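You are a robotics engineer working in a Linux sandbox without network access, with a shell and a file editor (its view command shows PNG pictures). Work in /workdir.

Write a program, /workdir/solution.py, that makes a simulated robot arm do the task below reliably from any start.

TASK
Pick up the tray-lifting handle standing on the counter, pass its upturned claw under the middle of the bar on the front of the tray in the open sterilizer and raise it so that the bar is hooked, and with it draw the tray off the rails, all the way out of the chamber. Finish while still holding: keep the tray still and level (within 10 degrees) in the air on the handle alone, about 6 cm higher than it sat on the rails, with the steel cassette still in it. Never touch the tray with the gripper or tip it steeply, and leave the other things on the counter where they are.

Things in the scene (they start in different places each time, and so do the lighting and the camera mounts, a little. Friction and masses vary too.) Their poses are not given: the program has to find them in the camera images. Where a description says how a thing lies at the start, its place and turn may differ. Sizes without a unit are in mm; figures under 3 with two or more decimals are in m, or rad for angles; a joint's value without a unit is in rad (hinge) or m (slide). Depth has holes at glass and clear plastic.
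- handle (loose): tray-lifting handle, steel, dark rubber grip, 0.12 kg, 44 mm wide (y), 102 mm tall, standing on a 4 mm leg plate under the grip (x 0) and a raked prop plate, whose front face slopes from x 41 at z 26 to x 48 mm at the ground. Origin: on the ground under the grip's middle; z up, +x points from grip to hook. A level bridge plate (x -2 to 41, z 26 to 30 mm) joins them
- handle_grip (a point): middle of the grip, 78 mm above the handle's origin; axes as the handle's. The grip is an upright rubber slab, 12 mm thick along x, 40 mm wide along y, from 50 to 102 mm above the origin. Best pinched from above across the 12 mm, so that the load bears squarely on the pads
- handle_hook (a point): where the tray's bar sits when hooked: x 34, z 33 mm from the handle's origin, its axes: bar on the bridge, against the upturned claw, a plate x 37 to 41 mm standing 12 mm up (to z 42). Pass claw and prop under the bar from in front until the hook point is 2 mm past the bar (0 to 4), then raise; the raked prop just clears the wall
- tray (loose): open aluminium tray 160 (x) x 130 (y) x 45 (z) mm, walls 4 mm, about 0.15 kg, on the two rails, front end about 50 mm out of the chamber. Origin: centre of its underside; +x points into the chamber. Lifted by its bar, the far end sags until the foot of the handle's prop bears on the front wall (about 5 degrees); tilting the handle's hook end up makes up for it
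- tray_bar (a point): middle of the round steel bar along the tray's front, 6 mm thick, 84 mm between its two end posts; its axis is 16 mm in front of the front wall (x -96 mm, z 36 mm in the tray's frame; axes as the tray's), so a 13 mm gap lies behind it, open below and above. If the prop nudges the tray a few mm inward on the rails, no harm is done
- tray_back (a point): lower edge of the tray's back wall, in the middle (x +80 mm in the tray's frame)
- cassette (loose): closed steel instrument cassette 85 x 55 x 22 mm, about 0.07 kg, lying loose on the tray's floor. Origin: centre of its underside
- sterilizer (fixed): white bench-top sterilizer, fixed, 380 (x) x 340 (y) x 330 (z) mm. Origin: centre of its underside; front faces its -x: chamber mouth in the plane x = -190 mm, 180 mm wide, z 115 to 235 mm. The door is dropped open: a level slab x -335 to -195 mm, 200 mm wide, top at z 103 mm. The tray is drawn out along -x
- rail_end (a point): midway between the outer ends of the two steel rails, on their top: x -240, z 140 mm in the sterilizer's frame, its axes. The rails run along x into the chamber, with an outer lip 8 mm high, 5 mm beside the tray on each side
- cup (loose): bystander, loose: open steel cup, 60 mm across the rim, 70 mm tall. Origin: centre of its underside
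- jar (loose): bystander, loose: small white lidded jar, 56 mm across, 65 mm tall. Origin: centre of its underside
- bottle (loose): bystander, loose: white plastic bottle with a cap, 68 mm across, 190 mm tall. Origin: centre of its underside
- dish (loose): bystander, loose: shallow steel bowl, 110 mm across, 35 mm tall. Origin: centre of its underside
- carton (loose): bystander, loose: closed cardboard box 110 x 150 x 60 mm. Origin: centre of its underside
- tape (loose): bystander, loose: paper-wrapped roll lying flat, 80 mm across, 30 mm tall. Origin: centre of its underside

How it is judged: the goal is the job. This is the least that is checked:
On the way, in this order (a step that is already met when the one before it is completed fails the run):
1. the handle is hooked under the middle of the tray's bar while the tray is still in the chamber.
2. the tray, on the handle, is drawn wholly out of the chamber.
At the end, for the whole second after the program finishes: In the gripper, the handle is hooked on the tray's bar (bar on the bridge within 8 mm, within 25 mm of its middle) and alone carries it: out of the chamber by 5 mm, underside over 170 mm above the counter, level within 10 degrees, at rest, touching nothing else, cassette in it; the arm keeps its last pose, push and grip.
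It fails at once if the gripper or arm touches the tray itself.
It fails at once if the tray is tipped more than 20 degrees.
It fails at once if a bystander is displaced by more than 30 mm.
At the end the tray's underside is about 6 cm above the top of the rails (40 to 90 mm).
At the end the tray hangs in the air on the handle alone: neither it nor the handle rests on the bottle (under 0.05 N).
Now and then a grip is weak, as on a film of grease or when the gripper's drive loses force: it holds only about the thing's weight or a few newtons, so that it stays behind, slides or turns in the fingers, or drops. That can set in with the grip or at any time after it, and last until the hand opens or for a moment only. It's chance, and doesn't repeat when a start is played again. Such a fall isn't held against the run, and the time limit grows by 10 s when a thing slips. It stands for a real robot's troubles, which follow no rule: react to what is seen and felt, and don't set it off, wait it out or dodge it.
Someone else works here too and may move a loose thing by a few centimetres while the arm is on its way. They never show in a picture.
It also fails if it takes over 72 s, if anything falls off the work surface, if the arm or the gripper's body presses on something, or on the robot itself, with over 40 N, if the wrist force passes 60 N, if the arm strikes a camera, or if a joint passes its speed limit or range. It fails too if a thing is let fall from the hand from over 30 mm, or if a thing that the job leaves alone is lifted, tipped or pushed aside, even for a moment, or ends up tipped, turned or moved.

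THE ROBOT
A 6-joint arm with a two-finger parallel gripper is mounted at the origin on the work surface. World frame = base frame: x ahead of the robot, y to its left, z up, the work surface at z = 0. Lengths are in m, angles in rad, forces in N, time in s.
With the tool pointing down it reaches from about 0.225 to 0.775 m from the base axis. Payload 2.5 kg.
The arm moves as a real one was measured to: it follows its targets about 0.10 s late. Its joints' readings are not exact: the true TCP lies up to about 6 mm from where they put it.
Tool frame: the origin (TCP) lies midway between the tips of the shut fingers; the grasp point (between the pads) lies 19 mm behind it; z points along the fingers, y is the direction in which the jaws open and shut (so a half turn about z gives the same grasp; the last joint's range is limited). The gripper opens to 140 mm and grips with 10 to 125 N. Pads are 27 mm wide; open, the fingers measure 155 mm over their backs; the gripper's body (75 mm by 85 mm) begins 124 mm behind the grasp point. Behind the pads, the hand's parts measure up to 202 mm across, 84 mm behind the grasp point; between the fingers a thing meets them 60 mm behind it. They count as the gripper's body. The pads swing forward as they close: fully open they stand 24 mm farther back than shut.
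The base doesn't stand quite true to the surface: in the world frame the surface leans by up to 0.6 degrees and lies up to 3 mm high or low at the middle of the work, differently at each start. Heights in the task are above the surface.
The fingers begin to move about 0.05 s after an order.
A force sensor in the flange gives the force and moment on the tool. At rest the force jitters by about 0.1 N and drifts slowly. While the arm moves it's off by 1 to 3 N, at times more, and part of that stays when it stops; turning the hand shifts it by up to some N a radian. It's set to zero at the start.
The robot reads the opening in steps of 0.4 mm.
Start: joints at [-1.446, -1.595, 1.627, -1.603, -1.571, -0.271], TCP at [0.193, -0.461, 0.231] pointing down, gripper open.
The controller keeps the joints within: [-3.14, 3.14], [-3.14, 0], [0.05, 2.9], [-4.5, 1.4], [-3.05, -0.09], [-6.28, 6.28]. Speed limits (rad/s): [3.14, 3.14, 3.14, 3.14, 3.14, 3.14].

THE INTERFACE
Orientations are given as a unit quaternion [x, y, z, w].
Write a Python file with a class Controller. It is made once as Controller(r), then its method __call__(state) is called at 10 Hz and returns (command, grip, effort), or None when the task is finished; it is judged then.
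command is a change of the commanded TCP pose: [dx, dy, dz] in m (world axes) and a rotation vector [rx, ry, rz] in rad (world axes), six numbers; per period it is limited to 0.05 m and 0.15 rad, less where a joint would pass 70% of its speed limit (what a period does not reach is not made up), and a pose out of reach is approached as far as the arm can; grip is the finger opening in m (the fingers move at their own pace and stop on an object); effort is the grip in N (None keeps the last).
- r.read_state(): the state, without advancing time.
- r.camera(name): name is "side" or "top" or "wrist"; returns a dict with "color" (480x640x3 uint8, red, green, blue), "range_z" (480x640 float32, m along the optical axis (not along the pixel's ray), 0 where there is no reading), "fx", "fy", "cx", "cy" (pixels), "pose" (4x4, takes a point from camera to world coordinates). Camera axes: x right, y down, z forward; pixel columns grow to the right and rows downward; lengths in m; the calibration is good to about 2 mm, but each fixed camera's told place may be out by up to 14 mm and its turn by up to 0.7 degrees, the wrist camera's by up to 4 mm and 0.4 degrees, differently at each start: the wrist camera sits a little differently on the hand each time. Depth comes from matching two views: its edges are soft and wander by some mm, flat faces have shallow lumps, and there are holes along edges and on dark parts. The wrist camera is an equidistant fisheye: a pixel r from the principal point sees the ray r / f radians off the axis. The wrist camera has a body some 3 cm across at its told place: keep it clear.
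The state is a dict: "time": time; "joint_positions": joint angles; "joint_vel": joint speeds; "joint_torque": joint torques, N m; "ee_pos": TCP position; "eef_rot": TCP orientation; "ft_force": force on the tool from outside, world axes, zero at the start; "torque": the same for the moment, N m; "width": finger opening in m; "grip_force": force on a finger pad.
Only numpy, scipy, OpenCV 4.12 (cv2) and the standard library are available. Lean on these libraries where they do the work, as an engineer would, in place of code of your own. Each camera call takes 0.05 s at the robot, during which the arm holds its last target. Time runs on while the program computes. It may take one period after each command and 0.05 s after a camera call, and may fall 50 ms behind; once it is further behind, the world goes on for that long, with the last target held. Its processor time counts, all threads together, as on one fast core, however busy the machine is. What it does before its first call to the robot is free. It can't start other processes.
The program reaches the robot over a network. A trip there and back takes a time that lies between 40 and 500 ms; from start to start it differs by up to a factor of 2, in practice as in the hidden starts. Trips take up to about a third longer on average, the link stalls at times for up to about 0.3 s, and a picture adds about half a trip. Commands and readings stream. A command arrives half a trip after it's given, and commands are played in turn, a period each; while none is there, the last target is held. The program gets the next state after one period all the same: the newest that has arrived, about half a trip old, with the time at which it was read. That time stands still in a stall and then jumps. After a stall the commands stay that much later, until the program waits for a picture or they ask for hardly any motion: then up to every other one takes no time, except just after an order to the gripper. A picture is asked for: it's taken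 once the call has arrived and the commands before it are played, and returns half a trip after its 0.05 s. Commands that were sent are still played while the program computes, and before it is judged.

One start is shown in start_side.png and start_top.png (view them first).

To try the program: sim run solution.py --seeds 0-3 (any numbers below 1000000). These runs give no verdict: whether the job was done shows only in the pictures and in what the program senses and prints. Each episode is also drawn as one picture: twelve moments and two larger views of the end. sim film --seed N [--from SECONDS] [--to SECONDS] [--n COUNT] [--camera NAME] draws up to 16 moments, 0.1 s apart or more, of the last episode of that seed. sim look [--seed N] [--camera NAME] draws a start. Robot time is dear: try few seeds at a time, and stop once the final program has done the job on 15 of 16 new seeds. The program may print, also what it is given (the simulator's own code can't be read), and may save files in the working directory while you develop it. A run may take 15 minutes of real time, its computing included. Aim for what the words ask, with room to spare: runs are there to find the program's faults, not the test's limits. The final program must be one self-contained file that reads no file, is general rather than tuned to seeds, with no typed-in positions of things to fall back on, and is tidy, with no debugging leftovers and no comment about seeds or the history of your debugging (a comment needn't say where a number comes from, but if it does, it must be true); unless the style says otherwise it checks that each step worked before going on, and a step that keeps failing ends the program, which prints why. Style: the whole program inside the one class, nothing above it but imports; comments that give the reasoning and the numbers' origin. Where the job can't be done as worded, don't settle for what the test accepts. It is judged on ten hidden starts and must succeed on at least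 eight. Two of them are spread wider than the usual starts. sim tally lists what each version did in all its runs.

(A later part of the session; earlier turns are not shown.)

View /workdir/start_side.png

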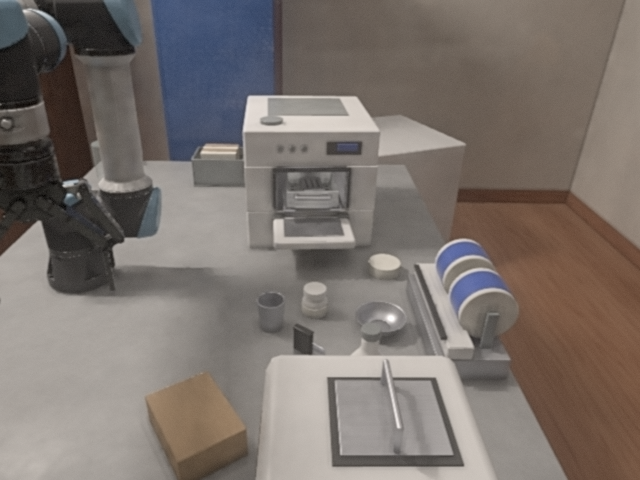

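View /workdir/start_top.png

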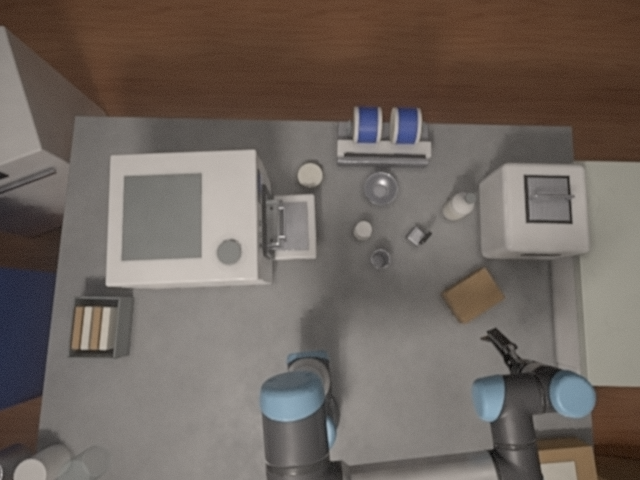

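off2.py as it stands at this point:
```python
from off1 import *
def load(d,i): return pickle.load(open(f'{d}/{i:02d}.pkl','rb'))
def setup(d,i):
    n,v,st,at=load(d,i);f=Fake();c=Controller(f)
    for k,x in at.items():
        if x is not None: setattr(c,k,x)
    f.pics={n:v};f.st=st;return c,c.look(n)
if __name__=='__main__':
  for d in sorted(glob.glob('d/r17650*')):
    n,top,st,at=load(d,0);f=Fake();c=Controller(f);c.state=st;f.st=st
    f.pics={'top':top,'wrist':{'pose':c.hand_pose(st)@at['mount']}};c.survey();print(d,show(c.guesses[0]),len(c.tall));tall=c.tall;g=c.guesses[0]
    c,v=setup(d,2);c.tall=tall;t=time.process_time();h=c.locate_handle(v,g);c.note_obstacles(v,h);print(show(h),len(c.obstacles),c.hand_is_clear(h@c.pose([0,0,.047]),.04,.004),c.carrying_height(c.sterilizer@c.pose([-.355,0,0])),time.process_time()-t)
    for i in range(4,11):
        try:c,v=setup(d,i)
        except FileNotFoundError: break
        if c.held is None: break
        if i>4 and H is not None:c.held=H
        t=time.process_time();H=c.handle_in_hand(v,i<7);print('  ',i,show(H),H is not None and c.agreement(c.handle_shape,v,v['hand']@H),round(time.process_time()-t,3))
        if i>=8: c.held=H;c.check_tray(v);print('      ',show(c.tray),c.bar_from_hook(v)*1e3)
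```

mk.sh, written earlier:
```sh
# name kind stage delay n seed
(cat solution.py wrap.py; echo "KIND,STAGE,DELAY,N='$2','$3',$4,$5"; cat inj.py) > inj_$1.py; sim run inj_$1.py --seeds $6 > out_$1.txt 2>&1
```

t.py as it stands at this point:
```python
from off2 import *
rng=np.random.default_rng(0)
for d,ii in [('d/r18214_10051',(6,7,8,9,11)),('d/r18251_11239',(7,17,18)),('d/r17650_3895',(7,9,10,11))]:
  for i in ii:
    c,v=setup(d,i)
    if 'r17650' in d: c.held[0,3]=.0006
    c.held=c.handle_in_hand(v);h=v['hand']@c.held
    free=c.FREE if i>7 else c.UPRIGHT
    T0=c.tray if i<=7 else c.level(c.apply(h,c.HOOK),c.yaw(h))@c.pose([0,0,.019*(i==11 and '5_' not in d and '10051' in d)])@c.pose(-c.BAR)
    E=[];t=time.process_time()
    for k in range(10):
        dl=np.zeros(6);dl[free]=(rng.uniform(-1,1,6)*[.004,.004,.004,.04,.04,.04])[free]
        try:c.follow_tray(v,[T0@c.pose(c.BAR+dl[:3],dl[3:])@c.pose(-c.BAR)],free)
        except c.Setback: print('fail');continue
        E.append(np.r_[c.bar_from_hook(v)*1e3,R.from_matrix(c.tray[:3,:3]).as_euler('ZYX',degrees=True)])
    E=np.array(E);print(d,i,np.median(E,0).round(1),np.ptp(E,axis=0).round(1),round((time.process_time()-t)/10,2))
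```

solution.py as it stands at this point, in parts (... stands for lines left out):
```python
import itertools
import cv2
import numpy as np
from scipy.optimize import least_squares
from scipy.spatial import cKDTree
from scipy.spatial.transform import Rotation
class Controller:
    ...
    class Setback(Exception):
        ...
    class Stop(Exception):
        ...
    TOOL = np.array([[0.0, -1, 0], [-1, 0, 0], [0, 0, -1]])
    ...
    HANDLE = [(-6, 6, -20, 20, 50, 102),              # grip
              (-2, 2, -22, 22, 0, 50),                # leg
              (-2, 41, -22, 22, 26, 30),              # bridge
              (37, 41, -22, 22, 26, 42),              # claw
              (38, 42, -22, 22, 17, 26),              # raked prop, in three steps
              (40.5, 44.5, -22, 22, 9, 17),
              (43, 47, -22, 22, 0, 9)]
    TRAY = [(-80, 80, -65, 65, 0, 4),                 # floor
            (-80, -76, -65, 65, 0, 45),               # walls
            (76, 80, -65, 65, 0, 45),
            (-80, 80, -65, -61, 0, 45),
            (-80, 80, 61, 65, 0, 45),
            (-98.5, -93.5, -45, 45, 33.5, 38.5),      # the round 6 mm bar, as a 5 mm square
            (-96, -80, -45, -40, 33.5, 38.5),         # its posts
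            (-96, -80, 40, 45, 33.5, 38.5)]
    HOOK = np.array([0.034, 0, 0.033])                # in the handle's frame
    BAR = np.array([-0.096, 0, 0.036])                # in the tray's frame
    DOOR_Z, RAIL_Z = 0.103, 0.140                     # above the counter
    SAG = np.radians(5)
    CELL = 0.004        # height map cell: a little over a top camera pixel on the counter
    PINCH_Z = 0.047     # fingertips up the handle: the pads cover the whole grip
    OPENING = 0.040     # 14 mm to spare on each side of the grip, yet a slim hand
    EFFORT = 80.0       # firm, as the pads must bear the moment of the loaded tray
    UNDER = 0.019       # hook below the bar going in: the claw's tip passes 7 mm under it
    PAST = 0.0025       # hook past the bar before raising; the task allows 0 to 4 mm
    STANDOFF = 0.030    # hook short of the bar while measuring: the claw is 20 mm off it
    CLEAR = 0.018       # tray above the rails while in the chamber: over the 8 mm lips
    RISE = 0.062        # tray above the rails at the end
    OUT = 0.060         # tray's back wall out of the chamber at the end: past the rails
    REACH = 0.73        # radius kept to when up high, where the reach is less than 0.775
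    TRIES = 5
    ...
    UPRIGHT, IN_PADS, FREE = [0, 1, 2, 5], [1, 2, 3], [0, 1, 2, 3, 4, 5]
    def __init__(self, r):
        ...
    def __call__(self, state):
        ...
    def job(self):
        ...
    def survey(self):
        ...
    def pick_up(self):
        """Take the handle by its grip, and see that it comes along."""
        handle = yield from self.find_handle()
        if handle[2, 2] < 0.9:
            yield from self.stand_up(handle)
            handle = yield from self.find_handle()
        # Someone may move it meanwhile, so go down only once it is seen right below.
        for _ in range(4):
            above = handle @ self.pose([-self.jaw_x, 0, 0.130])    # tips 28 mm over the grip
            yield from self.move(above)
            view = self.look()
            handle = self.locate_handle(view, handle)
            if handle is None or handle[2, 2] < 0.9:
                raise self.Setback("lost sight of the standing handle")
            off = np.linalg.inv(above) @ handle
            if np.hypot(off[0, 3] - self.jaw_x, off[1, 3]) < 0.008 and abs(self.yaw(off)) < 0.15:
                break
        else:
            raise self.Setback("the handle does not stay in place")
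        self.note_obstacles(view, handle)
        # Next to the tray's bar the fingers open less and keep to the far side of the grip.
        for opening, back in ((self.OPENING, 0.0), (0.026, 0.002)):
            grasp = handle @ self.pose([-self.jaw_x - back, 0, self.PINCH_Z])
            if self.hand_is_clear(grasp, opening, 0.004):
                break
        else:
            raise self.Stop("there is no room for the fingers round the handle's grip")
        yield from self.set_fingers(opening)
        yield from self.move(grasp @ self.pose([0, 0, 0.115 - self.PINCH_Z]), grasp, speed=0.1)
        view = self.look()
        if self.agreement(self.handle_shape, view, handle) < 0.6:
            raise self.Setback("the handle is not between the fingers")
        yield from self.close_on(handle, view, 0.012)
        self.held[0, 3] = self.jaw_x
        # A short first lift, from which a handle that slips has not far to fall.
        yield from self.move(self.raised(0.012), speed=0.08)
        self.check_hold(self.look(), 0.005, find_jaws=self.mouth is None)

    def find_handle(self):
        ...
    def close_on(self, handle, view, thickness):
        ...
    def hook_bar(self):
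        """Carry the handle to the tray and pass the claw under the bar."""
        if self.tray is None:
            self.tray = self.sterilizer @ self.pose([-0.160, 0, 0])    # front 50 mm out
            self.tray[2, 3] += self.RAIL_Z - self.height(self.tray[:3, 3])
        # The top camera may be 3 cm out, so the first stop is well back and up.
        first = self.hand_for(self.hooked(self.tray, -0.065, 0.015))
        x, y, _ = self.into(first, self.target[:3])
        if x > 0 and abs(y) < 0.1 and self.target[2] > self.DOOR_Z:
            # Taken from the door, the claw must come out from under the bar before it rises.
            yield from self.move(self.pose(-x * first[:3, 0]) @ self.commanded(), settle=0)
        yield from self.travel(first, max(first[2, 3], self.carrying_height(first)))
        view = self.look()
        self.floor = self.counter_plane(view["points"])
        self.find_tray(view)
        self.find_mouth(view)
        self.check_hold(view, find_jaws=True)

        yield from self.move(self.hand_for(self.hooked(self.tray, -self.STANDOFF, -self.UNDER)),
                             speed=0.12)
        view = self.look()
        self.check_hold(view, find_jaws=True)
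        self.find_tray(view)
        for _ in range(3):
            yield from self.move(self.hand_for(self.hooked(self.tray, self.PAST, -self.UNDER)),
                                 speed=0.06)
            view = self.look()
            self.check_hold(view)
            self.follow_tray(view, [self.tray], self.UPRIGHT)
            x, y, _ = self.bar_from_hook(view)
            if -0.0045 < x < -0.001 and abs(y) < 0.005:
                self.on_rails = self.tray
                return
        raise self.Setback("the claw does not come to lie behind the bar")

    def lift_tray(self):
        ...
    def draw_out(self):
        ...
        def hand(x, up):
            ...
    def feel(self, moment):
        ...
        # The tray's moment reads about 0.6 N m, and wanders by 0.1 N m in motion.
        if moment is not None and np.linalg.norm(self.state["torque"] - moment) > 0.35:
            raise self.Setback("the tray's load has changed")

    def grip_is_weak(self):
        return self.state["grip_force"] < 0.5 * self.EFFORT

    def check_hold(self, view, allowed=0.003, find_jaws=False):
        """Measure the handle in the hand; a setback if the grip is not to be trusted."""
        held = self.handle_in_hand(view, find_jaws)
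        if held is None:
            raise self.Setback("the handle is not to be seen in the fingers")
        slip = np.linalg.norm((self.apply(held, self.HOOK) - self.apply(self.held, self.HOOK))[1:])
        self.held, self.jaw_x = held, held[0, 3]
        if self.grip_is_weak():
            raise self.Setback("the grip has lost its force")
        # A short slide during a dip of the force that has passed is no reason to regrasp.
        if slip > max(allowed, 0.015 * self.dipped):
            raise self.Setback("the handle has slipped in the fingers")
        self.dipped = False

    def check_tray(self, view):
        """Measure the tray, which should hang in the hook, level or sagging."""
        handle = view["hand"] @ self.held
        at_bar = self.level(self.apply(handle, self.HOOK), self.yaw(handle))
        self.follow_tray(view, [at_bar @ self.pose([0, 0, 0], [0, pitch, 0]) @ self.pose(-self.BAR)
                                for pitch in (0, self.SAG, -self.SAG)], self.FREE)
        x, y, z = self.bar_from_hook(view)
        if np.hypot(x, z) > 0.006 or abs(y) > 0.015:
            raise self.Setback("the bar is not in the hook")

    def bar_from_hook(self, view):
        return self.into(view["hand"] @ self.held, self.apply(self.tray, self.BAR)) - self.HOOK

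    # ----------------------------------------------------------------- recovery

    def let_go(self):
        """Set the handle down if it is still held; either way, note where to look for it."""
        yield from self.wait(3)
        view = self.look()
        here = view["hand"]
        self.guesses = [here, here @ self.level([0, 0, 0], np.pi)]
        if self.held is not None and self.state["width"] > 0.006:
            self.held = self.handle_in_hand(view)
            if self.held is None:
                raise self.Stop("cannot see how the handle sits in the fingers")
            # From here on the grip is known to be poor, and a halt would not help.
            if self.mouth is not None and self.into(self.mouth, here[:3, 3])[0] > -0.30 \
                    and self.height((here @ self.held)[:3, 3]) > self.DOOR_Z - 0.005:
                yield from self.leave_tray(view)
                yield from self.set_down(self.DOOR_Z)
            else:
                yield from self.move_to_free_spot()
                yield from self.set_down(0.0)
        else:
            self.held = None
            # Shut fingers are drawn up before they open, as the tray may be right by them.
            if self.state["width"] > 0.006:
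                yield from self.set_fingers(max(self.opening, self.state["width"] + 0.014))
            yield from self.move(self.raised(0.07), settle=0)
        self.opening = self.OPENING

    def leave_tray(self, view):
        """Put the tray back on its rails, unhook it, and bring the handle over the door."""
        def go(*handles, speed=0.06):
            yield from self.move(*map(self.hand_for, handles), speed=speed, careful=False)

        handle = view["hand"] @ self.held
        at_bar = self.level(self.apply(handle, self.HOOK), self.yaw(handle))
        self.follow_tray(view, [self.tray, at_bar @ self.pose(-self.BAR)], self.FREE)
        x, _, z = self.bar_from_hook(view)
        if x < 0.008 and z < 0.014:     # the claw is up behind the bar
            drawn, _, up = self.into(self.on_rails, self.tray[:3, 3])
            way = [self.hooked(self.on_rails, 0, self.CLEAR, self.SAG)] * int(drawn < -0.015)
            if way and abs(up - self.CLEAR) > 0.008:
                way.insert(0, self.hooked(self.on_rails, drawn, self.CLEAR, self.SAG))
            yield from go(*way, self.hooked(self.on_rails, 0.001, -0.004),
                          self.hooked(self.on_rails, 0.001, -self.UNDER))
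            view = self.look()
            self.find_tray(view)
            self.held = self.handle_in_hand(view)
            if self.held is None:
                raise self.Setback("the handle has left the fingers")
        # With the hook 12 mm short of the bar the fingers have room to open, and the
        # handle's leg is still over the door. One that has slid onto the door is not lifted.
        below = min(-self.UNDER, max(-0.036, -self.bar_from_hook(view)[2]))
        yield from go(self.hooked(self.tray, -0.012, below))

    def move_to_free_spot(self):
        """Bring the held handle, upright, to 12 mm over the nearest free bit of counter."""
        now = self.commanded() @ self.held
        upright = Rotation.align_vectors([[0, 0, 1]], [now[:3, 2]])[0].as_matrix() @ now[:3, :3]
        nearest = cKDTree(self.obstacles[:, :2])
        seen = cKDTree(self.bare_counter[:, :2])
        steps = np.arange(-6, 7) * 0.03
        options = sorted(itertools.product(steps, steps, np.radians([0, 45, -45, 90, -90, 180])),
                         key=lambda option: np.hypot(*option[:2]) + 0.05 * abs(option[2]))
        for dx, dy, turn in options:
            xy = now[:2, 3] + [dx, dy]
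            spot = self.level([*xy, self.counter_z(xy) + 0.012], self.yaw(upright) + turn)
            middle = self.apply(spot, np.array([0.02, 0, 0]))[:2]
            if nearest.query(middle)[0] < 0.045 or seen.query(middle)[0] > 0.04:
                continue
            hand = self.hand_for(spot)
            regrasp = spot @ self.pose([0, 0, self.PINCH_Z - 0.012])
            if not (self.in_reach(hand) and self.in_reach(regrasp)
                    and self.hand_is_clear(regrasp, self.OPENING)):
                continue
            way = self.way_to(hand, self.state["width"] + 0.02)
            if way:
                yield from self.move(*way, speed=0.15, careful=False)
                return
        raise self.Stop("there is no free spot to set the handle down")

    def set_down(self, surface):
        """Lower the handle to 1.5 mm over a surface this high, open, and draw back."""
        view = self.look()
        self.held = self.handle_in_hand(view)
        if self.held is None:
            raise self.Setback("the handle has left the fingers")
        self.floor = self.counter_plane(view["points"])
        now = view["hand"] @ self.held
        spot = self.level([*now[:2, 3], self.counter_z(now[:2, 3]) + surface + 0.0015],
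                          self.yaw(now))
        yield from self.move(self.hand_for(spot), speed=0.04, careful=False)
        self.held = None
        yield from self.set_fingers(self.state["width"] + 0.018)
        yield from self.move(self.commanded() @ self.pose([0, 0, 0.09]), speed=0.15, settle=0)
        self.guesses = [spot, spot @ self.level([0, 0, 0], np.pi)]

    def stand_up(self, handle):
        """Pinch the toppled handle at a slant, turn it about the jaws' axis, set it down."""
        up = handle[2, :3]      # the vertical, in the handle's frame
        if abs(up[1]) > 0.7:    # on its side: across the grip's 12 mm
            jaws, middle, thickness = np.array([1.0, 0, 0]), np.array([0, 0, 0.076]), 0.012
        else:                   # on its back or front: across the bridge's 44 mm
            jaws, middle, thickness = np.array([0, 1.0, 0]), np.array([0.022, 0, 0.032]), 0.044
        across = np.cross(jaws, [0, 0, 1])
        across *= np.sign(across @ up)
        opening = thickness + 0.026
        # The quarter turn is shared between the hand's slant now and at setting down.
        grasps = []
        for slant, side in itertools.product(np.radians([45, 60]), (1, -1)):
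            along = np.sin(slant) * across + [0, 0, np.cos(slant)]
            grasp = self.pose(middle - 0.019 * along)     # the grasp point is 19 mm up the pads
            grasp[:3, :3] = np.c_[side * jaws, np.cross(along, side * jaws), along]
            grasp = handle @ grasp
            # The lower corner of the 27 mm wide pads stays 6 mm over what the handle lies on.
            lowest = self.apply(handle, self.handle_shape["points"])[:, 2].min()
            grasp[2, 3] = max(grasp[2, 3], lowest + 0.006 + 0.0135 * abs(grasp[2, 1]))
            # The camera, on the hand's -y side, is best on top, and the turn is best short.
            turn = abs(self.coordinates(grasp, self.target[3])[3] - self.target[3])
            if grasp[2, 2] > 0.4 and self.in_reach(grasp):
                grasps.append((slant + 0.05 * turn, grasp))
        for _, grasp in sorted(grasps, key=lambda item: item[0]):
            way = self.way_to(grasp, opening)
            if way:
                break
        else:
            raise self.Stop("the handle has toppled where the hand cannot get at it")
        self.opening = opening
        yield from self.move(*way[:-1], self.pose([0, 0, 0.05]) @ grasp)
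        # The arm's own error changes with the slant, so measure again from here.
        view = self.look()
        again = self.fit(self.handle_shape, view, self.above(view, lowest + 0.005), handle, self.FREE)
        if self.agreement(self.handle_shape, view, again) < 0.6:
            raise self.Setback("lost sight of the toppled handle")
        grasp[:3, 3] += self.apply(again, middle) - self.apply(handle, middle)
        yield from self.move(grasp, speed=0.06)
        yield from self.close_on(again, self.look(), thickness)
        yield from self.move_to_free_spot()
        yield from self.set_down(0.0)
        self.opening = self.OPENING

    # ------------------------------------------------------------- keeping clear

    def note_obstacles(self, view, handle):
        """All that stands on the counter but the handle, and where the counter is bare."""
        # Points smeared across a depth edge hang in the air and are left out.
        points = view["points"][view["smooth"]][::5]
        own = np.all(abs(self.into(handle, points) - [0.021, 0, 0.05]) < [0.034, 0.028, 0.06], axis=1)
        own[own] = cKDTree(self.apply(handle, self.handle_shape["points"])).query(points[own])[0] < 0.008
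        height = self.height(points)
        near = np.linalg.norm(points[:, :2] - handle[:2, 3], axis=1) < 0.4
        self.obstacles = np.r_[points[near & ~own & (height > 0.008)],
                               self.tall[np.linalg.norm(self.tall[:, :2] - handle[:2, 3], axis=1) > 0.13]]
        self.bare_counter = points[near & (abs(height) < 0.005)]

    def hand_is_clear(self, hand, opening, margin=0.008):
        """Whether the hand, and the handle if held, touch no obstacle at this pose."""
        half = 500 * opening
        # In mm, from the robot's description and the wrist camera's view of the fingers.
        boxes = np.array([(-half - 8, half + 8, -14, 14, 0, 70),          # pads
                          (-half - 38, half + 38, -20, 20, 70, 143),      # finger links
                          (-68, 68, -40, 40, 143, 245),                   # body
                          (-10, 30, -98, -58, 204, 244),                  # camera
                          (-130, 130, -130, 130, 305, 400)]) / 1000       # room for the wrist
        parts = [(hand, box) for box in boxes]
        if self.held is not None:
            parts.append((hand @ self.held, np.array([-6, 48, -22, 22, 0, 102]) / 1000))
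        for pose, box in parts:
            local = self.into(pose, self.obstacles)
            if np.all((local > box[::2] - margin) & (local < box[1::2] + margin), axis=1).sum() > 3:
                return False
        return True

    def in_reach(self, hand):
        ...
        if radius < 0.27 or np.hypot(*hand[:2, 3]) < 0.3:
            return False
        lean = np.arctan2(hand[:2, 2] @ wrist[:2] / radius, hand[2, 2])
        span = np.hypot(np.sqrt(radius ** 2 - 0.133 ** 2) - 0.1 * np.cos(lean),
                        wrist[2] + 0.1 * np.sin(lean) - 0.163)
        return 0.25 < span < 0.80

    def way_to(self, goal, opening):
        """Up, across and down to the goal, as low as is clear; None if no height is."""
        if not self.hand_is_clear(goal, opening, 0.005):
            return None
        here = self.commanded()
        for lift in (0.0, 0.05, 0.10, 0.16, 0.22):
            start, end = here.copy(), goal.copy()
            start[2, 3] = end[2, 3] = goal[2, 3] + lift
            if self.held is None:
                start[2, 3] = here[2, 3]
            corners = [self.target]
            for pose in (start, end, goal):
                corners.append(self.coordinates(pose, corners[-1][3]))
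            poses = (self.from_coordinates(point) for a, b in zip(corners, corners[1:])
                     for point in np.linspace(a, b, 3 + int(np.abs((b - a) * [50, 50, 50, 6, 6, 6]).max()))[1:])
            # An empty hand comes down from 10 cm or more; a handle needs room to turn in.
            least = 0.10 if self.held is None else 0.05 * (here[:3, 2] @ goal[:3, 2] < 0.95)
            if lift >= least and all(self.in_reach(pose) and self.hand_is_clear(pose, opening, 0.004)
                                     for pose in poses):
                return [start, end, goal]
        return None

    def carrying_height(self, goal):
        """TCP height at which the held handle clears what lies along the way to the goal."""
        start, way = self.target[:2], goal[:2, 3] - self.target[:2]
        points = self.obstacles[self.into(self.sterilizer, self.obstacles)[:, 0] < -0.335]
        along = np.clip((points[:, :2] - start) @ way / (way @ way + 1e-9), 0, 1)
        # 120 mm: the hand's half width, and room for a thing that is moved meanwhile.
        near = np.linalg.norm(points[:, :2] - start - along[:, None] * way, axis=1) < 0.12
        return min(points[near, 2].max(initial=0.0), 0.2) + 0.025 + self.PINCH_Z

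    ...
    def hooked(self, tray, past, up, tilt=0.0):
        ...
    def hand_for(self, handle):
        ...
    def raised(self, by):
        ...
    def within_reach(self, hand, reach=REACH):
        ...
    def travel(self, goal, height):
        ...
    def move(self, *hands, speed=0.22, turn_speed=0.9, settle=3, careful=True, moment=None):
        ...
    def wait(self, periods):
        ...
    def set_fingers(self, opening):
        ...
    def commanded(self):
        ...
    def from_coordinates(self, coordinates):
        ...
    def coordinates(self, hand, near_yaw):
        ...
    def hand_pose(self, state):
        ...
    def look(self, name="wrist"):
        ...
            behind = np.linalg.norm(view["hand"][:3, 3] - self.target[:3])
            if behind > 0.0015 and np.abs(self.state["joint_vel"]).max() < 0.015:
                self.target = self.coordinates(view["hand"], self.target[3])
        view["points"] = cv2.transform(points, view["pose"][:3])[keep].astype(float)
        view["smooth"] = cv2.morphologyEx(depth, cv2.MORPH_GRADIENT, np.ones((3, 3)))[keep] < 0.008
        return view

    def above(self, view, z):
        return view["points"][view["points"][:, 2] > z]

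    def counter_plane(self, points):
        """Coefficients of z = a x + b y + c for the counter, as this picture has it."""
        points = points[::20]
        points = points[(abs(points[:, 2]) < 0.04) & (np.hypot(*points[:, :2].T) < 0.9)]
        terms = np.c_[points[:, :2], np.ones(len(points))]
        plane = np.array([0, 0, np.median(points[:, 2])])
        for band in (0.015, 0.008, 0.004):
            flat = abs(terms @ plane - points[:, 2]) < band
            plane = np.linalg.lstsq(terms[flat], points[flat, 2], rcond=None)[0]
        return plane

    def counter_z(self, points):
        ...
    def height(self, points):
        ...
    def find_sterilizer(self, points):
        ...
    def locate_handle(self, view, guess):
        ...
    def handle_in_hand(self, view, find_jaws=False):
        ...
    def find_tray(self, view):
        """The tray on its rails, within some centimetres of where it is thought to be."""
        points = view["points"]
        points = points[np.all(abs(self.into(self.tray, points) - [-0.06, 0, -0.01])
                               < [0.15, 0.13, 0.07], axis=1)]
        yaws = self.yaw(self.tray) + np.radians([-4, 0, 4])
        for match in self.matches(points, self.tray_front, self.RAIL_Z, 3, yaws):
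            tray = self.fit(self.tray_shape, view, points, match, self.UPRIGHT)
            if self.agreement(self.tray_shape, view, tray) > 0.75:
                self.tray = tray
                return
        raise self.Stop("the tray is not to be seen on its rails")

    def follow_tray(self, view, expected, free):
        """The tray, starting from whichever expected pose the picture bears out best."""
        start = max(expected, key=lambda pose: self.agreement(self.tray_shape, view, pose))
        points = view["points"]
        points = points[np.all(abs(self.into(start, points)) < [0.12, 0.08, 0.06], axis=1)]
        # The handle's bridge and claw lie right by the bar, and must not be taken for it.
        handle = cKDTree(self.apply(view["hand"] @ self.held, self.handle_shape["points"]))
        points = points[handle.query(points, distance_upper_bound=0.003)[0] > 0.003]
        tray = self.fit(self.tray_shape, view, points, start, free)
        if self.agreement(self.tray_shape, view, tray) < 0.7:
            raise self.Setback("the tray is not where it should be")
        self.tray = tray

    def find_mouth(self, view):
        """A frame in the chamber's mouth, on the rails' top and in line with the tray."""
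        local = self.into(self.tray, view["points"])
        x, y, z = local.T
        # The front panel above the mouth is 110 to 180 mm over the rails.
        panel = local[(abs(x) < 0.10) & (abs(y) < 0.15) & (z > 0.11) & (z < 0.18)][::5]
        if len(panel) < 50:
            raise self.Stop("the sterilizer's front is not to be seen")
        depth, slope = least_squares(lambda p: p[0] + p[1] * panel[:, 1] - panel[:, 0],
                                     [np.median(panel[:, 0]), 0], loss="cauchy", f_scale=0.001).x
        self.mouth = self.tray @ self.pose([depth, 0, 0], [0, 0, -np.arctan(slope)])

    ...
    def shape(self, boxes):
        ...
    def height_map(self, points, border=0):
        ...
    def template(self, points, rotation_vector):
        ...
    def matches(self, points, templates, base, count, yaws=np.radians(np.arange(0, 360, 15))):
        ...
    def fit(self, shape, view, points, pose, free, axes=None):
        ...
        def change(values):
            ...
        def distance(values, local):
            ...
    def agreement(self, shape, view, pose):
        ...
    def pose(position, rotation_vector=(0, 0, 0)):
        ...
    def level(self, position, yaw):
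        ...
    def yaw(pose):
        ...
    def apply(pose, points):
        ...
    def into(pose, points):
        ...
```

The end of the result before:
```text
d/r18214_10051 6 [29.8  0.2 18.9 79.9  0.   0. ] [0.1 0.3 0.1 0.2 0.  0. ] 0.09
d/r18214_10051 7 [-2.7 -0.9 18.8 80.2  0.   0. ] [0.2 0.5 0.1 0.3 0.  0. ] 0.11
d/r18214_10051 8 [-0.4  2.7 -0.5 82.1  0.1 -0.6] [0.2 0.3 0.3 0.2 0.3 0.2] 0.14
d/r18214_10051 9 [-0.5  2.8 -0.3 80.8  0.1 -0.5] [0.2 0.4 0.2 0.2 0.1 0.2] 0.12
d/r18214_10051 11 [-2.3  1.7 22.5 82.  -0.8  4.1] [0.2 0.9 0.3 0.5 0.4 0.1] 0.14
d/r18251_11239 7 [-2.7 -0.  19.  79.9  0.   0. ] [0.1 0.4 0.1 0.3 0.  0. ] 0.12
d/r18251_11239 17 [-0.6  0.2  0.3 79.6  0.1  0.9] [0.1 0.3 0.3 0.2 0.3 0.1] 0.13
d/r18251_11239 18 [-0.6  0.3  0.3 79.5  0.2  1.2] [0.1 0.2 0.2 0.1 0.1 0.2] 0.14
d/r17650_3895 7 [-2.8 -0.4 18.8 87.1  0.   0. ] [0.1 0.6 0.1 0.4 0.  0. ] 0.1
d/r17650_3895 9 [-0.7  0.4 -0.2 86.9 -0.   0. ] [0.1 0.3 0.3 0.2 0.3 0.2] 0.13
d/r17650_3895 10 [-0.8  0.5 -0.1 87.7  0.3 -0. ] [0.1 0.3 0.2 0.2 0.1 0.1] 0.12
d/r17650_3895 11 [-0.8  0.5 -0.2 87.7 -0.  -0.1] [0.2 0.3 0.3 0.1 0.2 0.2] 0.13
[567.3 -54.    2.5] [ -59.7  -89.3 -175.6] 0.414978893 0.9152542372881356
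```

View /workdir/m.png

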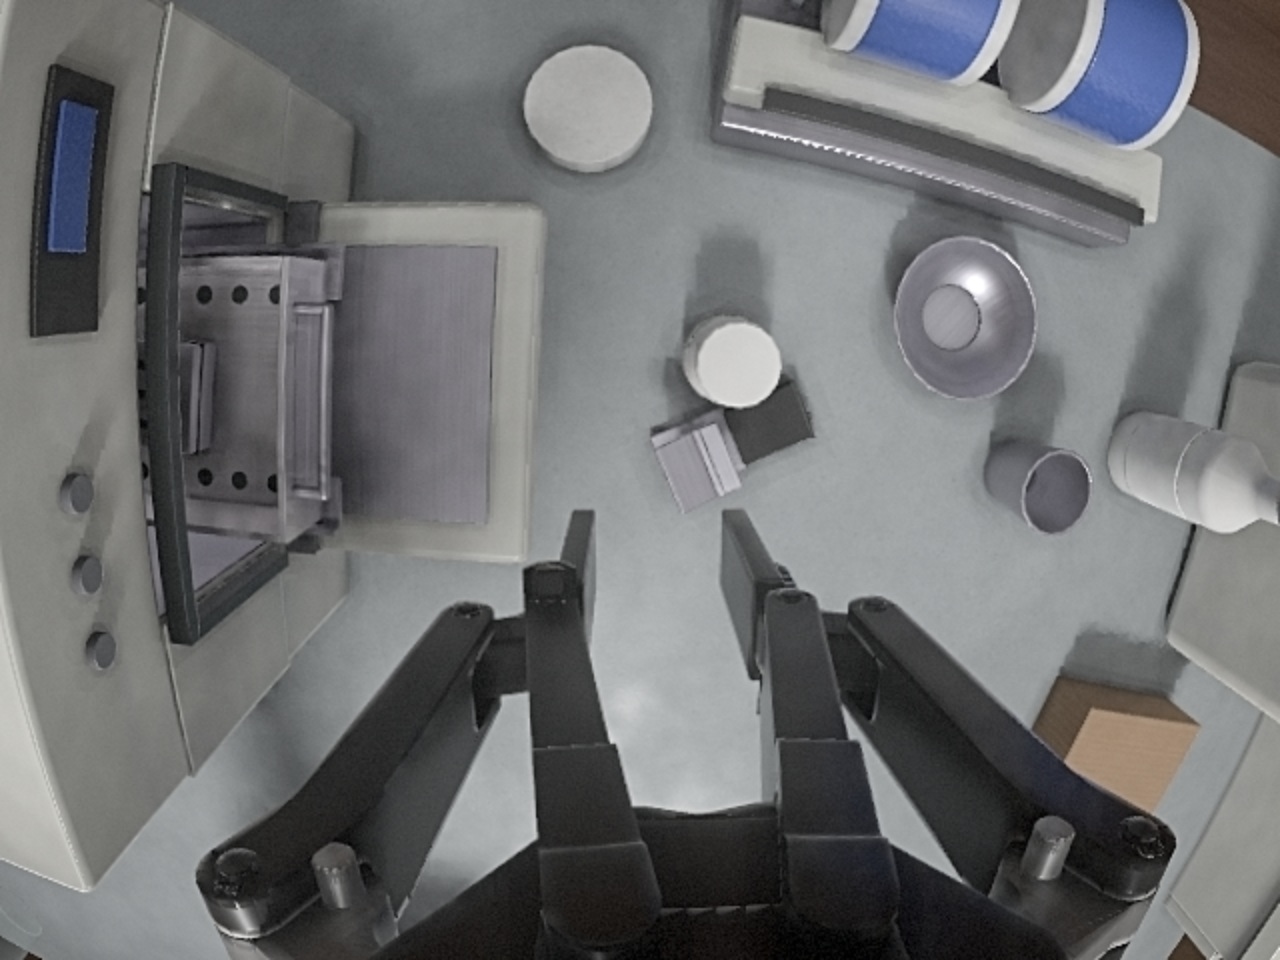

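```bash
cd /workdir; cat > edit2.py <<'E'
s=open('solution.py').read()
def rep(a,b):
    global s
    assert s.count(a)==1,(s.count(a),a)
    s=s.replace(a,b)
def between(a,b,new):
    global s
    i=s.index(a);j=s.index(b,i);s=s[:i]+new+s[j:]
rep('''        if handle[2, 2] < 0.9:
            yield from self.stand_up(handle)
            handle = yield from self.find_handle()
''','''        for _ in range(3):
            if handle[2, 2] > 0.9:
                break
            yield from self.stand_up(handle)
            handle = yield from self.find_handle()
        else:
            raise self.Stop("the handle cannot be stood up again")
''')
rep('''        self.find_mouth(view)
''','''        if self.mouth is None:
            self.find_mouth(view)
''')
rep("self.follow_tray(view, [self.tray], self.UPRIGHT)","self.follow_tray(view, [self.tray])")
rep("                self.on_rails = self.tray\n","                self.on_rails = self.level(self.tray[:3, 3], self.yaw(self.tray))\n")
rep("for pitch in (0, self.SAG, -self.SAG)], self.FREE)","for pitch in np.array([0, 1, -1, -2]) * self.SAG])")
rep("def follow_tray(self, view, expected, free):","def follow_tray(self, view, expected):")
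rep("points, start, free)\n        if self.agreement(self.tray_shape","points, start, self.FREE)\n        if self.agreement(self.tray_shape")
rep('''        for match in self.matches(points, self.tray_front, self.RAIL_Z, 3, yaws):
            tray = self.fit(self.tray_shape, view, points, match, self.UPRIGHT)
''','''        matches = self.matches(points, self.tray_front, self.RAIL_Z, 3, yaws)
        # After a slip it may have come down with one side on a rail's lip.
        for free, match in itertools.product((self.UPRIGHT, self.FREE), matches):
            tray = self.fit(self.tray_shape, view, points, match, free)
''')
rep("if self.agreement(self.tray_shape, view, tray) > 0.75:","if self.agreement(self.tray_shape, view, tray) > 0.8:")
between("    def let_go(self):","    # ------------------------------------------------------------- keeping clear",'''    def let_go(self):
        """Set the handle down if it is still held; either way, note where to look for it."""
        yield from self.wait(3)
        view = self.look()
        here = view["hand"]
        self.guesses = [here, here @ self.level([0, 0, 0], np.pi)]
        at_tray = (self.mouth is not None and here[2, 2] > 0.95 and np.all(
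            abs(self.into(self.mouth, here[:3, 3]) - [-0.15, 0, 0.1]) < [0.15, 0.04, 0.1]))
        if self.held is not None and self.state["width"] > 0.006:
            self.held = self.handle_in_hand(view)
            if self.held is None:
                raise self.Stop("cannot see how the handle sits in the fingers")
            # The grip is known to be poor, so these moves do not halt for that.
            if at_tray:
                yield from self.leave_tray(view)
                yield from self.set_down(self.DOOR_Z)
            else:
                yield from self.move_to_free_spot()
                yield from self.set_down(0.0)
        else:
            self.held = None
            # Fingers shut on nothing are drawn up before they open: the tray may be near.
            if self.state["width"] > 0.006 and self.opening == 0:
                yield from self.set_fingers(self.state["width"] + 0.014)
            yield from self.move(self.raised(0.06))
            if at_tray:
                self.find_tray(self.look())
        self.opening = self.OPENING

    def leave_tray(self, view):
        """Put the tray back on its rails, unhook it, and bring the handle over the door."""
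        def go(*handles):
            yield from self.move(*map(self.hand_for, handles), speed=0.06, careful=False)

        # The tray is where it was last seen, or in the hook, or on the rails above the hook.
        handle = view["hand"] @ self.held
        in_hook = self.level(self.apply(handle, self.HOOK), self.yaw(handle)) @ self.pose(-self.BAR)
        above_hook = in_hook.copy()
        above_hook[2, 3] = self.mouth[2, 3]
        self.follow_tray(view, [self.tray, in_hook, above_hook])
        x, _, z = self.bar_from_hook(view)
        if x < 0.008 and z < 0.014:     # the claw is up behind the bar
            drawn, _, up = self.into(self.on_rails, self.tray[:3, 3])
            way = [self.hooked(self.on_rails, past, self.CLEAR, self.SAG)
                   for past in (drawn, 0) if drawn < -0.015]
            yield from go(*way, self.hooked(self.on_rails, 0.001, -0.004),
                          self.hooked(self.on_rails, 0.001, -self.UNDER))
            view = self.look()
            self.measure_hold(view)
            self.follow_tray(view, [self.on_rails, self.tray])
        # With the hook 12 mm short of the bar the fingers have room to open, and the
        # handle's leg is still over the door. The door is 40 mm under the hooked handle.
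        below = np.clip(self.bar_from_hook(view)[2], self.UNDER, 0.036)
        yield from go(self.hooked(self.tray, -0.012, -below))

    def resting(self, xy, turn, height):
        """Pose for the held handle with its lowest point this high over the counter:
        upright, unless that takes more slant than the hand can have near the counter."""
        now = self.commanded() @ self.held
        if self.held[2, 2] > 0.4:
            now[:3, :3] = Rotation.align_vectors([[0, 0, 1]], [now[:3, 2]])[0].as_matrix() @ now[:3, :3]
        now[:3, 3] = 0
        lowest = self.apply(now, self.handle_shape["points"])[:, 2].min()
        return self.level([*xy, self.counter_z(xy) + height - lowest], turn) @ now

    def move_to_free_spot(self):
        """Bring the held handle to 12 mm over the nearest bit of counter that is bare and
        leaves room for the next grasp."""
        now = (self.commanded() @ self.held)[:2, 3]
        obstacles, bare = cKDTree(self.obstacles[:, :2]), cKDTree(self.bare_counter[:, :2])
        steps = np.arange(-6, 7) * 0.03
        options = sorted(itertools.product(steps, steps, np.radians([0, 45, -45, 90, -90, 180])),
                         key=lambda option: np.hypot(*option[:2]) + 0.05 * abs(option[2]))
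        for dx, dy, turn in options:
            xy = now + [dx, dy]
            if obstacles.query(xy)[0] < 0.05 or bare.query(xy)[0] > 0.05:
                continue
            spot = self.resting(xy, turn, 0.0)
            then = ([(spot @ self.pose([0, 0, self.PINCH_Z]), 0.012)] if spot[2, 2] > 0.9
                    else self.toppled_grasps(spot, np.radians([45])))
            if not any(self.in_reach(grasp) and self.hand_is_clear(grasp, thickness + 0.026, 0.015)
                       for grasp, thickness in then):
                continue
            way = self.way_to(self.hand_for(self.pose([0, 0, 0.012]) @ spot), self.state["width"] + 0.02)
            if way:
                yield from self.move(*way, speed=0.15, careful=False)
                return
        raise self.Stop("there is no free spot to set the handle down")

    def set_down(self, surface):
        """Lower the handle to 1.5 mm over a surface this high, open, and draw back."""
        view = self.look()
        self.measure_hold(view)
        self.floor = self.counter_plane(view["points"])
        spot = self.resting((view["hand"] @ self.held)[:2, 3], 0.0, surface + 0.0015)
        yield from self.move(self.hand_for(spot), speed=0.04, careful=False)
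        self.held = None
        yield from self.set_fingers(self.state["width"] + 0.018)
        yield from self.move(self.commanded() @ self.pose([0, 0, 0.09]), speed=0.15, settle=0)
        spot = self.level(spot[:3, 3], self.yaw(spot) if spot[2, 2] > 0.9 else self.target[3])
        self.guesses = [spot, spot @ self.level([0, 0, 0], np.pi)]

    def toppled_grasps(self, handle, slants):
        """Hand poses at these angles from the toppled handle's own z, and what they span."""
        up = handle[2, :3]      # the vertical, in the handle's frame
        if abs(up[1]) > 0.7:    # on its side: across the grip's 12 mm
            jaws, middle, thickness = np.array([1.0, 0, 0]), np.array([0, 0, 0.076]), 0.012
        else:                   # on its back or front: across the bridge's 44 mm
            jaws, middle, thickness = np.array([0, 1.0, 0]), np.array([0.022, 0, 0.032]), 0.044
        across = np.cross(jaws, [0, 0, 1])
        across *= np.sign(across @ up)
        lowest = self.apply(handle, self.handle_shape["points"])[:, 2].min()
        grasps = []
        for slant, side in itertools.product(slants, (1, -1)):
            along = np.sin(slant) * across + [0, 0, np.cos(slant)]
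            grasp = self.pose(middle - 0.019 * along)     # the grasp point is 19 mm up the pads
            grasp[:3, :3] = np.c_[side * jaws, np.cross(along, side * jaws), along]
            grasp = handle @ grasp
            # The lower corner of the 27 mm wide pads stays 6 mm over what the handle lies on.
            grasp[2, 3] = max(grasp[2, 3], lowest + 0.006 + 0.0135 * abs(grasp[2, 1]))
            if grasp[2, 2] > 0.4:
                turn = abs(self.coordinates(grasp, self.target[3])[3] - self.target[3])
                grasps.append((slant + 0.05 * turn, grasp))
        return [(grasp, thickness) for _, grasp in sorted(grasps, key=lambda item: item[0])]

    def stand_up(self, handle):
        """Pinch the toppled handle at a slant, turn it about the jaws' axis, set it down.

        The quarter turn is shared between the hand's slant before and after. Where there
        is no room for a slanted hand, this only takes the handle to where there is.
        """
        straight_down = np.arccos(handle[2, 2])
        slants = [np.radians(45), np.radians(60), max(straight_down, np.radians(70))]
        for (grasp, thickness), spare in itertools.product(self.toppled_grasps(handle, slants),
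                                                           (0.026, 0.014)):
            way = self.way_to(grasp, thickness + spare)
            if way:
                break
        else:
            raise self.Stop("the handle has toppled where the hand cannot get at it")
        self.opening = thickness + spare
        yield from self.move(*way[:-1], self.pose([0, 0, 0.05]) @ grasp)
        # The arm's own error changes with the slant, so measure again from here.
        view = self.look()
        lowest = self.apply(handle, self.handle_shape["points"])[:, 2].min()
        points = view["points"][view["points"][:, 2] > lowest + 0.006]
        again = self.fit(self.handle_shape, view, points, handle, self.FREE)
        if self.agreement(self.handle_shape, view, again) < 0.6:
            raise self.Setback("lost sight of the toppled handle")
        middle = self.into(handle, grasp[:3, 3])
        grasp[:3, 3] = self.apply(again, middle)
        yield from self.move(grasp, speed=0.06)
        yield from self.close_on(again, self.look(), thickness)
        yield from self.move_to_free_spot()
        yield from self.set_down(0.0)
        self.opening = self.OPENING

''')
between("    def check_hold(","    def check_tray",'''    def measure_hold(self, view, find_jaws=False):
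        held = self.handle_in_hand(view, find_jaws)
        if held is None:
            raise self.Setback("the handle is not to be seen in the fingers")
        self.held = held
        if find_jaws:
            self.jaw_x = held[0, 3]

    def check_hold(self, view, allowed=0.003, find_jaws=False):
        """Measure the handle in the hand; a setback if the grip is not to be trusted."""
        before = self.apply(self.held, self.HOOK)
        self.measure_hold(view, find_jaws)
        slip = np.linalg.norm((self.apply(self.held, self.HOOK) - before)[1:])
        if self.grip_is_weak():
            raise self.Setback("the grip has lost its force")
        # A short slide during a dip of the force that has passed is no reason to regrasp.
        if slip > max(allowed, 0.015 * self.dipped):
            raise self.Setback("the handle has slipped in the fingers")
        self.dipped = False

''')
rep('''margin=0.008):
        """Whether the hand, and the handle if held, touch no obstacle at this pose."""''','''margin, held=None):
        """Whether the hand, and a handle held like this, touch no obstacle at this pose."""''')
rep('''        if self.held is not None:
            parts.append((hand @ self.held,''','''        if held is not None:
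            parts.append((hand @ held,''')
between("    def way_to(","    def carrying_height",'''    def way_to(self, goal, opening):
        """Up, across and down to the goal, as low as is clear; None if no height is."""
        def passable(hand):
            return self.in_reach(hand) and self.hand_is_clear(hand, opening, 0.004, self.held)

        if not passable(goal):
            return None
        here = self.commanded()
        # An empty hand comes down from 10 cm or more; a handle needs 5 cm to swing up in.
        least = 0.10 if self.held is None else 0.05 * (here[:3, 2] @ goal[:3, 2] < 0.95)
        for lift in least + np.array([0.0, 0.05, 0.10, 0.16]):
            start, end = here.copy(), goal.copy()
            end[2, 3] += lift
            if self.held is not None:
                start[2, 3] = end[2, 3]
            corners = [self.target]
            for pose in (start, end, goal):
                corners.append(self.coordinates(pose, corners[-1][3]))
            # Tried every 20 mm or 0.2 rad along the legs.
            steps = (step for a, b in zip(corners, corners[1:]) for step in np.linspace(
                a, b, 2 + int(np.abs((b - a) / np.repeat([0.02, 0.2], 3)).max()))[1:])
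            if all(passable(self.from_coordinates(step)) for step in steps):
                return [start, end, goal]
        return None

''')
between("    def above(self","    def counter_plane","")
rep("        self.mouth = self.tray @ self.pose([depth, 0, 0], [0, 0, -np.arctan(slope)])","        self.mouth = self.level(self.apply(self.tray, np.array([depth, 0, 0])),\n                                self.yaw(self.tray) - np.arctan(slope))")
open('solution.py','w').write(s)
E
python3 edit2.py; OMP_NUM_THREADS=1 python3 - <<'E'
import sys;sys.path.insert(0,'/workdir')
from off2 import *
for d,i in (('d/r18214_10051',7),('d/r18214_10051',11),('d/r18251_11239',9),('d/r18251_11239',10)):
    c,v=setup(d,i)
    try:c.find_tray(v);print(show(c.tray))
    except Exception as e: print(e)
c,v=setup('d/r18189_9079',6);h=c.locate_handle(v,c.guesses[0]);c.tall=np.zeros((0,3));c.note_obstacles(v,h)
for g,t in c.toppled_grasps(h,np.radians([45,60,90])):
    t0=time.process_time();print(show(g),c.in_reach(g),[c.way_to(g,t+x) is not None for x in(.026,.014)],time.process_time()-t0)
E
sh mk.sh a drop hook 1.6 4 4; sh mk.sh b weak draw 0.6 0 5; cat out_a.txt out_b.txt
```

```text
the tray is not to be seen on its rails
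the tray is not to be seen on its rails
[539.4 291.4 141.6] [80.1  0.   0. ]
[539.  291.8 141.6] [80.1  0.   0. ]
[577.9 -69.3  11. ] [34.7 -0.  45.7] True [False, False] 0.0019019060000000643
[577.9 -69.3  11. ] [-145.3    0.   -45.7] True [False, False] 0.0020134680000001293
[580.1 -72.6   8.2] [34.7 -0.  30.7] True [False, False] 0.0020092500000001845
[580.1 -72.6   8.2] [-145.3    0.   -30.7] True [False, False] 0.0017812339999998539
[585.5 -80.3   5.1] [34.7 -0.   0.7] True [False, True] 0.06024776999999992
[585.5 -80.3   5.1] [-145.3    0.    -0.7] True [False, True] 0.07833919999999983
seed 4: ran (34.66 s, 3.67 s of it while the program computed)
  peaks (forces smoothed over 0.04 s; joint_speed as a share of its limit): {'wrist_N': 3.08, 'joint_speed': 0.42}
  printed:
    /workdir/d/r18474_12799
    #0 0.2 survey w139.9 g0 F[0.14 0.04 0.12] M[0.   0.   0.01]
    #1 3.3 find_handle w40.1 g0 F[ 7.21 -0.17 -0.28] M[-0.   -0.2   0.08]
         handle [ 466.4 -285.6   -2.6] [138.   0.   0.] 0.9
    #2 4.7 pick_up w40.1 g0 F[7.4  0.37 0.1 ] M[ 0.02 -0.2   0.08]
         handle [ 466.4 -285.3   -2.5] [138.6   0.    0. ] 0.97
    #3 6.3 pick_up w40.1 g0 F[7.33 0.5  0.22] M[ 0.   -0.21  0.09]
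    #4 7.5 pick_up w10.6 g78 F[ 7.77  0.61 -1.56] M[ 0.02 -0.24  0.08]
         held [  0.2   0.6 -47.1] [-0.   0.   0.5] 0.99
    INJECT 9.1417
    Setback at 9.5 s: the grip has lost its force
    #5 10.0 let_go w0.0 g0 F[ 5.41 -2.11  0.11] M[-0.07 -0.11  0.05]
    #6 11.6 find_handle w40.1 g0 F[ 5.1  -1.28  0.38] M[-0.05 -0.14  0.06]
         handle [691.3  58.3  -6.9] [90.6  0.   0. ] 0.76
    #7 13.2 pick_up w40.1 g0 F[ 4.14 -1.67  0.47] M[-0.06 -0.1   0.03]
         handle None None
    Setback at 13.2 s: lost sight of the standing handle
    #8 14.2 let_go w40.1 g0 F[ 4.08 -1.64  0.51] M[-0.06 -0.11  0.05]
    #9 16.3 find_handle w40.1 g0 F[ 4.22 -1.73 -0.25] M[-0.06 -0.11  0.03]
         handle None None
    #10 21.0 find_handle w40.1 g0 F[ 2.81  6.64 -0.19] M[ 0.19 -0.05  0.05]
         handle [686.7  59.5  -6.3] [-7.5  0.   0. ] 0.76
    #11 23.4 pick_up w40.1 g0 F[-0.85  2.01  0.61] M[ 0.07  0.04 -0.01]
         handle [698.1 101.4  -6.9] [16.8  0.   0. ] 0.77
    #12 24.7 pick_up w40.1 g0 F[-0.03 -0.03 -0.17] M[-0.01  0.02 -0.  ]
         handle None None
    Setback at 24.7 s: lost sight of the standing handle
    #13 25.9 let_go w40.1 g0 F[-0.01  0.17 -0.07] M[-0.    0.03  0.  ]
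    #14 28.0 find_handle w40.1 g0 F[-0.13  0.96 -0.21] M[ 0.01  0.02 -0.01]
         handle None None
    #15 32.8 find_handle w40.1 g0 F[ 7.18  5.09 -0.5 ] M[ 0.15 -0.19  0.08]
         handle None None
    Stopped: the handle is nowhere to be seen
seed 4 drawn, picture: /workdir/pics/film_12_4.png
1 run
seed 5: ran (38.41 s, 2.06 s of it while the program computed)
  peaks (forces smoothed over 0.04 s; joint_speed as a share of its limit): {'wrist_N': 4.16, 'joint_speed': 0.22}
  printed:
    /workdir/d/r18535_14023
    #0 0.5 survey w139.9 g0 F[ 0.1  -0.02  0.04] M[-0.01 -0.01  0.  ]
    #1 3.7 find_handle w40.1 g0 F[-2.12 -1.91 -0.14] M[-0.12  0.14  0.09]
         handle [ 548.2 -100.1   -8.6] [50.7  0.   0. ] 0.94
    #2 5.2 pick_up w40.1 g0 F[-1.33 -0.86  0.69] M[-0.04  0.1   0.05]
         handle [ 548.7 -100.7   -7.8] [52.  0.  0.] 0.99
    #3 6.8 pick_up w40.1 g0 F[-0.89 -1.23  0.35] M[-0.07  0.09  0.05]
    #4 8.0 pick_up w10.6 g78 F[-1.4  -1.04 -1.56] M[-0.11  0.11  0.05]
         held [ -0.5   0.8 -46.8] [-0.   0.   1.2] 0.98
    #5 10.1 hook_bar w10.6 g78 F[-1.65 -2.61 -1.43] M[-0.16  0.17  0.09]
         held [ -0.7   0.5 -46.8] [-0.  0.  1.] 0.98
    #6 11.3 hook_bar w10.6 g78 F[-1.9  -2.83 -0.95] M[-0.19  0.19  0.12]
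         held [ -0.8   0.6 -46.8] [-0.  0.  1.] 1.0
    #7 12.7 hook_bar w10.6 g78 F[-2.26 -2.95 -1.26] M[-0.2   0.19  0.14]
         held [ -0.8   0.7 -46.8] [-0.   0.   1.2] 0.99
         tray [504.2 190.7 135.1] [80.4 -0.7  0.4] 1.0 bar [-2.76 -1.07 18.28]
    #8 14.4 lift_tray w10.6 g78 F[-2.19 -3.08 -4.35] M[-0.78  0.32  0.13]
         held [ -0.8   0.3 -46.9] [-0.   0.   0.8] 0.97
         tray [503.8 190.  151.2] [80.2  0.1  0.2] 1.0 bar [-0.06  0.59 -0.06]
    INJECT 15.1
    Halted at 15.3 s: the grip has lost its force
    #9 15.8 draw_out w10.6 g78 F[-1.96 -2.64 -3.82] M[-0.75  0.3   0.13]
         held [ -0.8   0.5 -46.9] [-0.   0.   0.8] 0.97
    Setback at 15.8 s: the grip has lost its force
    #10 16.3 let_go w10.6 g78 F[-2.09 -2.78 -3.78] M[-0.75  0.31  0.11]
         held [ -0.8   0.6 -46.9] [-0.  0.  1.] 0.94
         tray [492.8 134.4 151.6] [79.7  0.2  0.3] 1.0 bar [-0.19  0.62 -0.  ]
    #11 18.8 leave_tray w10.6 g78 F[-2.35 -2.53 -0.64] M[-0.14  0.21  0.11]
         held [ -0.8   0.5 -46.9] [-0.  0.  1.] 0.97
         tray [503.3 190.  135.2] [80.5 -0.7  0.5] 1.0 bar [-2.3   0.36 17.89]
    #12 19.9 set_down w10.6 g78 F[-1.59 -2.13 -0.83] M[-0.13  0.16  0.1 ]
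         held [ -0.8   0.8 -46.9] [-0.  0.  1.] 0.99
    #13 23.2 find_handle w40.1 g0 F[-1.91 -2.74 -0.54] M[-0.17  0.13  0.13]
         handle [479.8  48.5  93.4] [81.2  0.   0. ] 1.0
    #14 24.2 pick_up w40.1 g0 F[-2.07 -2.78  0.42] M[-0.15  0.16  0.12]
         handle [480.3  48.9  93.6] [82.7  0.   0. ] 0.99
    #15 25.9 pick_up w40.1 g0 F[-2.2  -2.72  0.58] M[-0.14  0.16  0.13]
    #16 27.1 pick_up w10.6 g78 F[-2.26 -2.37 -1.54] M[-0.19  0.15  0.13]
         held [ -0.8   0.4 -47. ] [-0.   0.   0.6] 1.0
    #17 28.7 hook_bar w10.6 g78 F[-1.91 -2.46 -1.62] M[-0.17  0.17  0.12]
         held [ -0.7   0.5 -46.9] [-0.   0.   0.7] 0.98
    #18 30.0 hook_bar w10.6 g78 F[-2.52 -3.05 -0.63] M[-0.18  0.22  0.14]
         held [ -0.6   0.6 -47. ] [-0.   0.   0.8] 0.99
    #19 31.4 hook_bar w10.6 g78 F[-2.22 -2.86 -1.09] M[-0.17  0.21  0.14]
         held [ -0.6   0.5 -46.9] [-0.   0.   0.6] 0.96
         tray [503.5 190.  135.2] [80.3 -0.7  0.6] 1.0 bar [-2.9  -1.24 18.2 ]
    #20 33.1 lift_tray w10.6 g78 F[-2.17 -3.3  -4.4 ] M[-0.8   0.26  0.13]
         held [ -0.6   0.6 -47.1] [-0.   0.   0.7] 0.96
         tray [503.  189.2 151.3] [80.2  0.   0.4] 1.0 bar [-0.34  0.36 -0.12]
    Halted at 34.2 s: the tray's load has changed
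    #21 34.7 draw_out w10.6 g78 F[-2.07 -2.48 -3.65] M[-0.75  0.28  0.12]
         held [ -0.6   0.5 -47.1] [0.  0.  0.6] 0.98
         tray [488.  110.1 151.9] [79.4  0.   0.4] 1.0 bar [-0.11  0.67 -0.17]
    #22 37.0 draw_out w10.6 g78 F[-2.07 -2.99 -4.36] M[-0.8   0.28  0.13]
         held [ -0.6   1.  -47. ] [-0.  0.  1.] 0.94
         tray [472.3  28.3 196.5] [78.9  0.   0.4] 0.99 bar [ 0.01  0.46 -0.25]
    Done: tray 60 mm out of the chamber, 62 mm above the rails, 0.4 degrees off level
seed 5 drawn, picture: /workdir/pics/film_13_5.png
1 run
```

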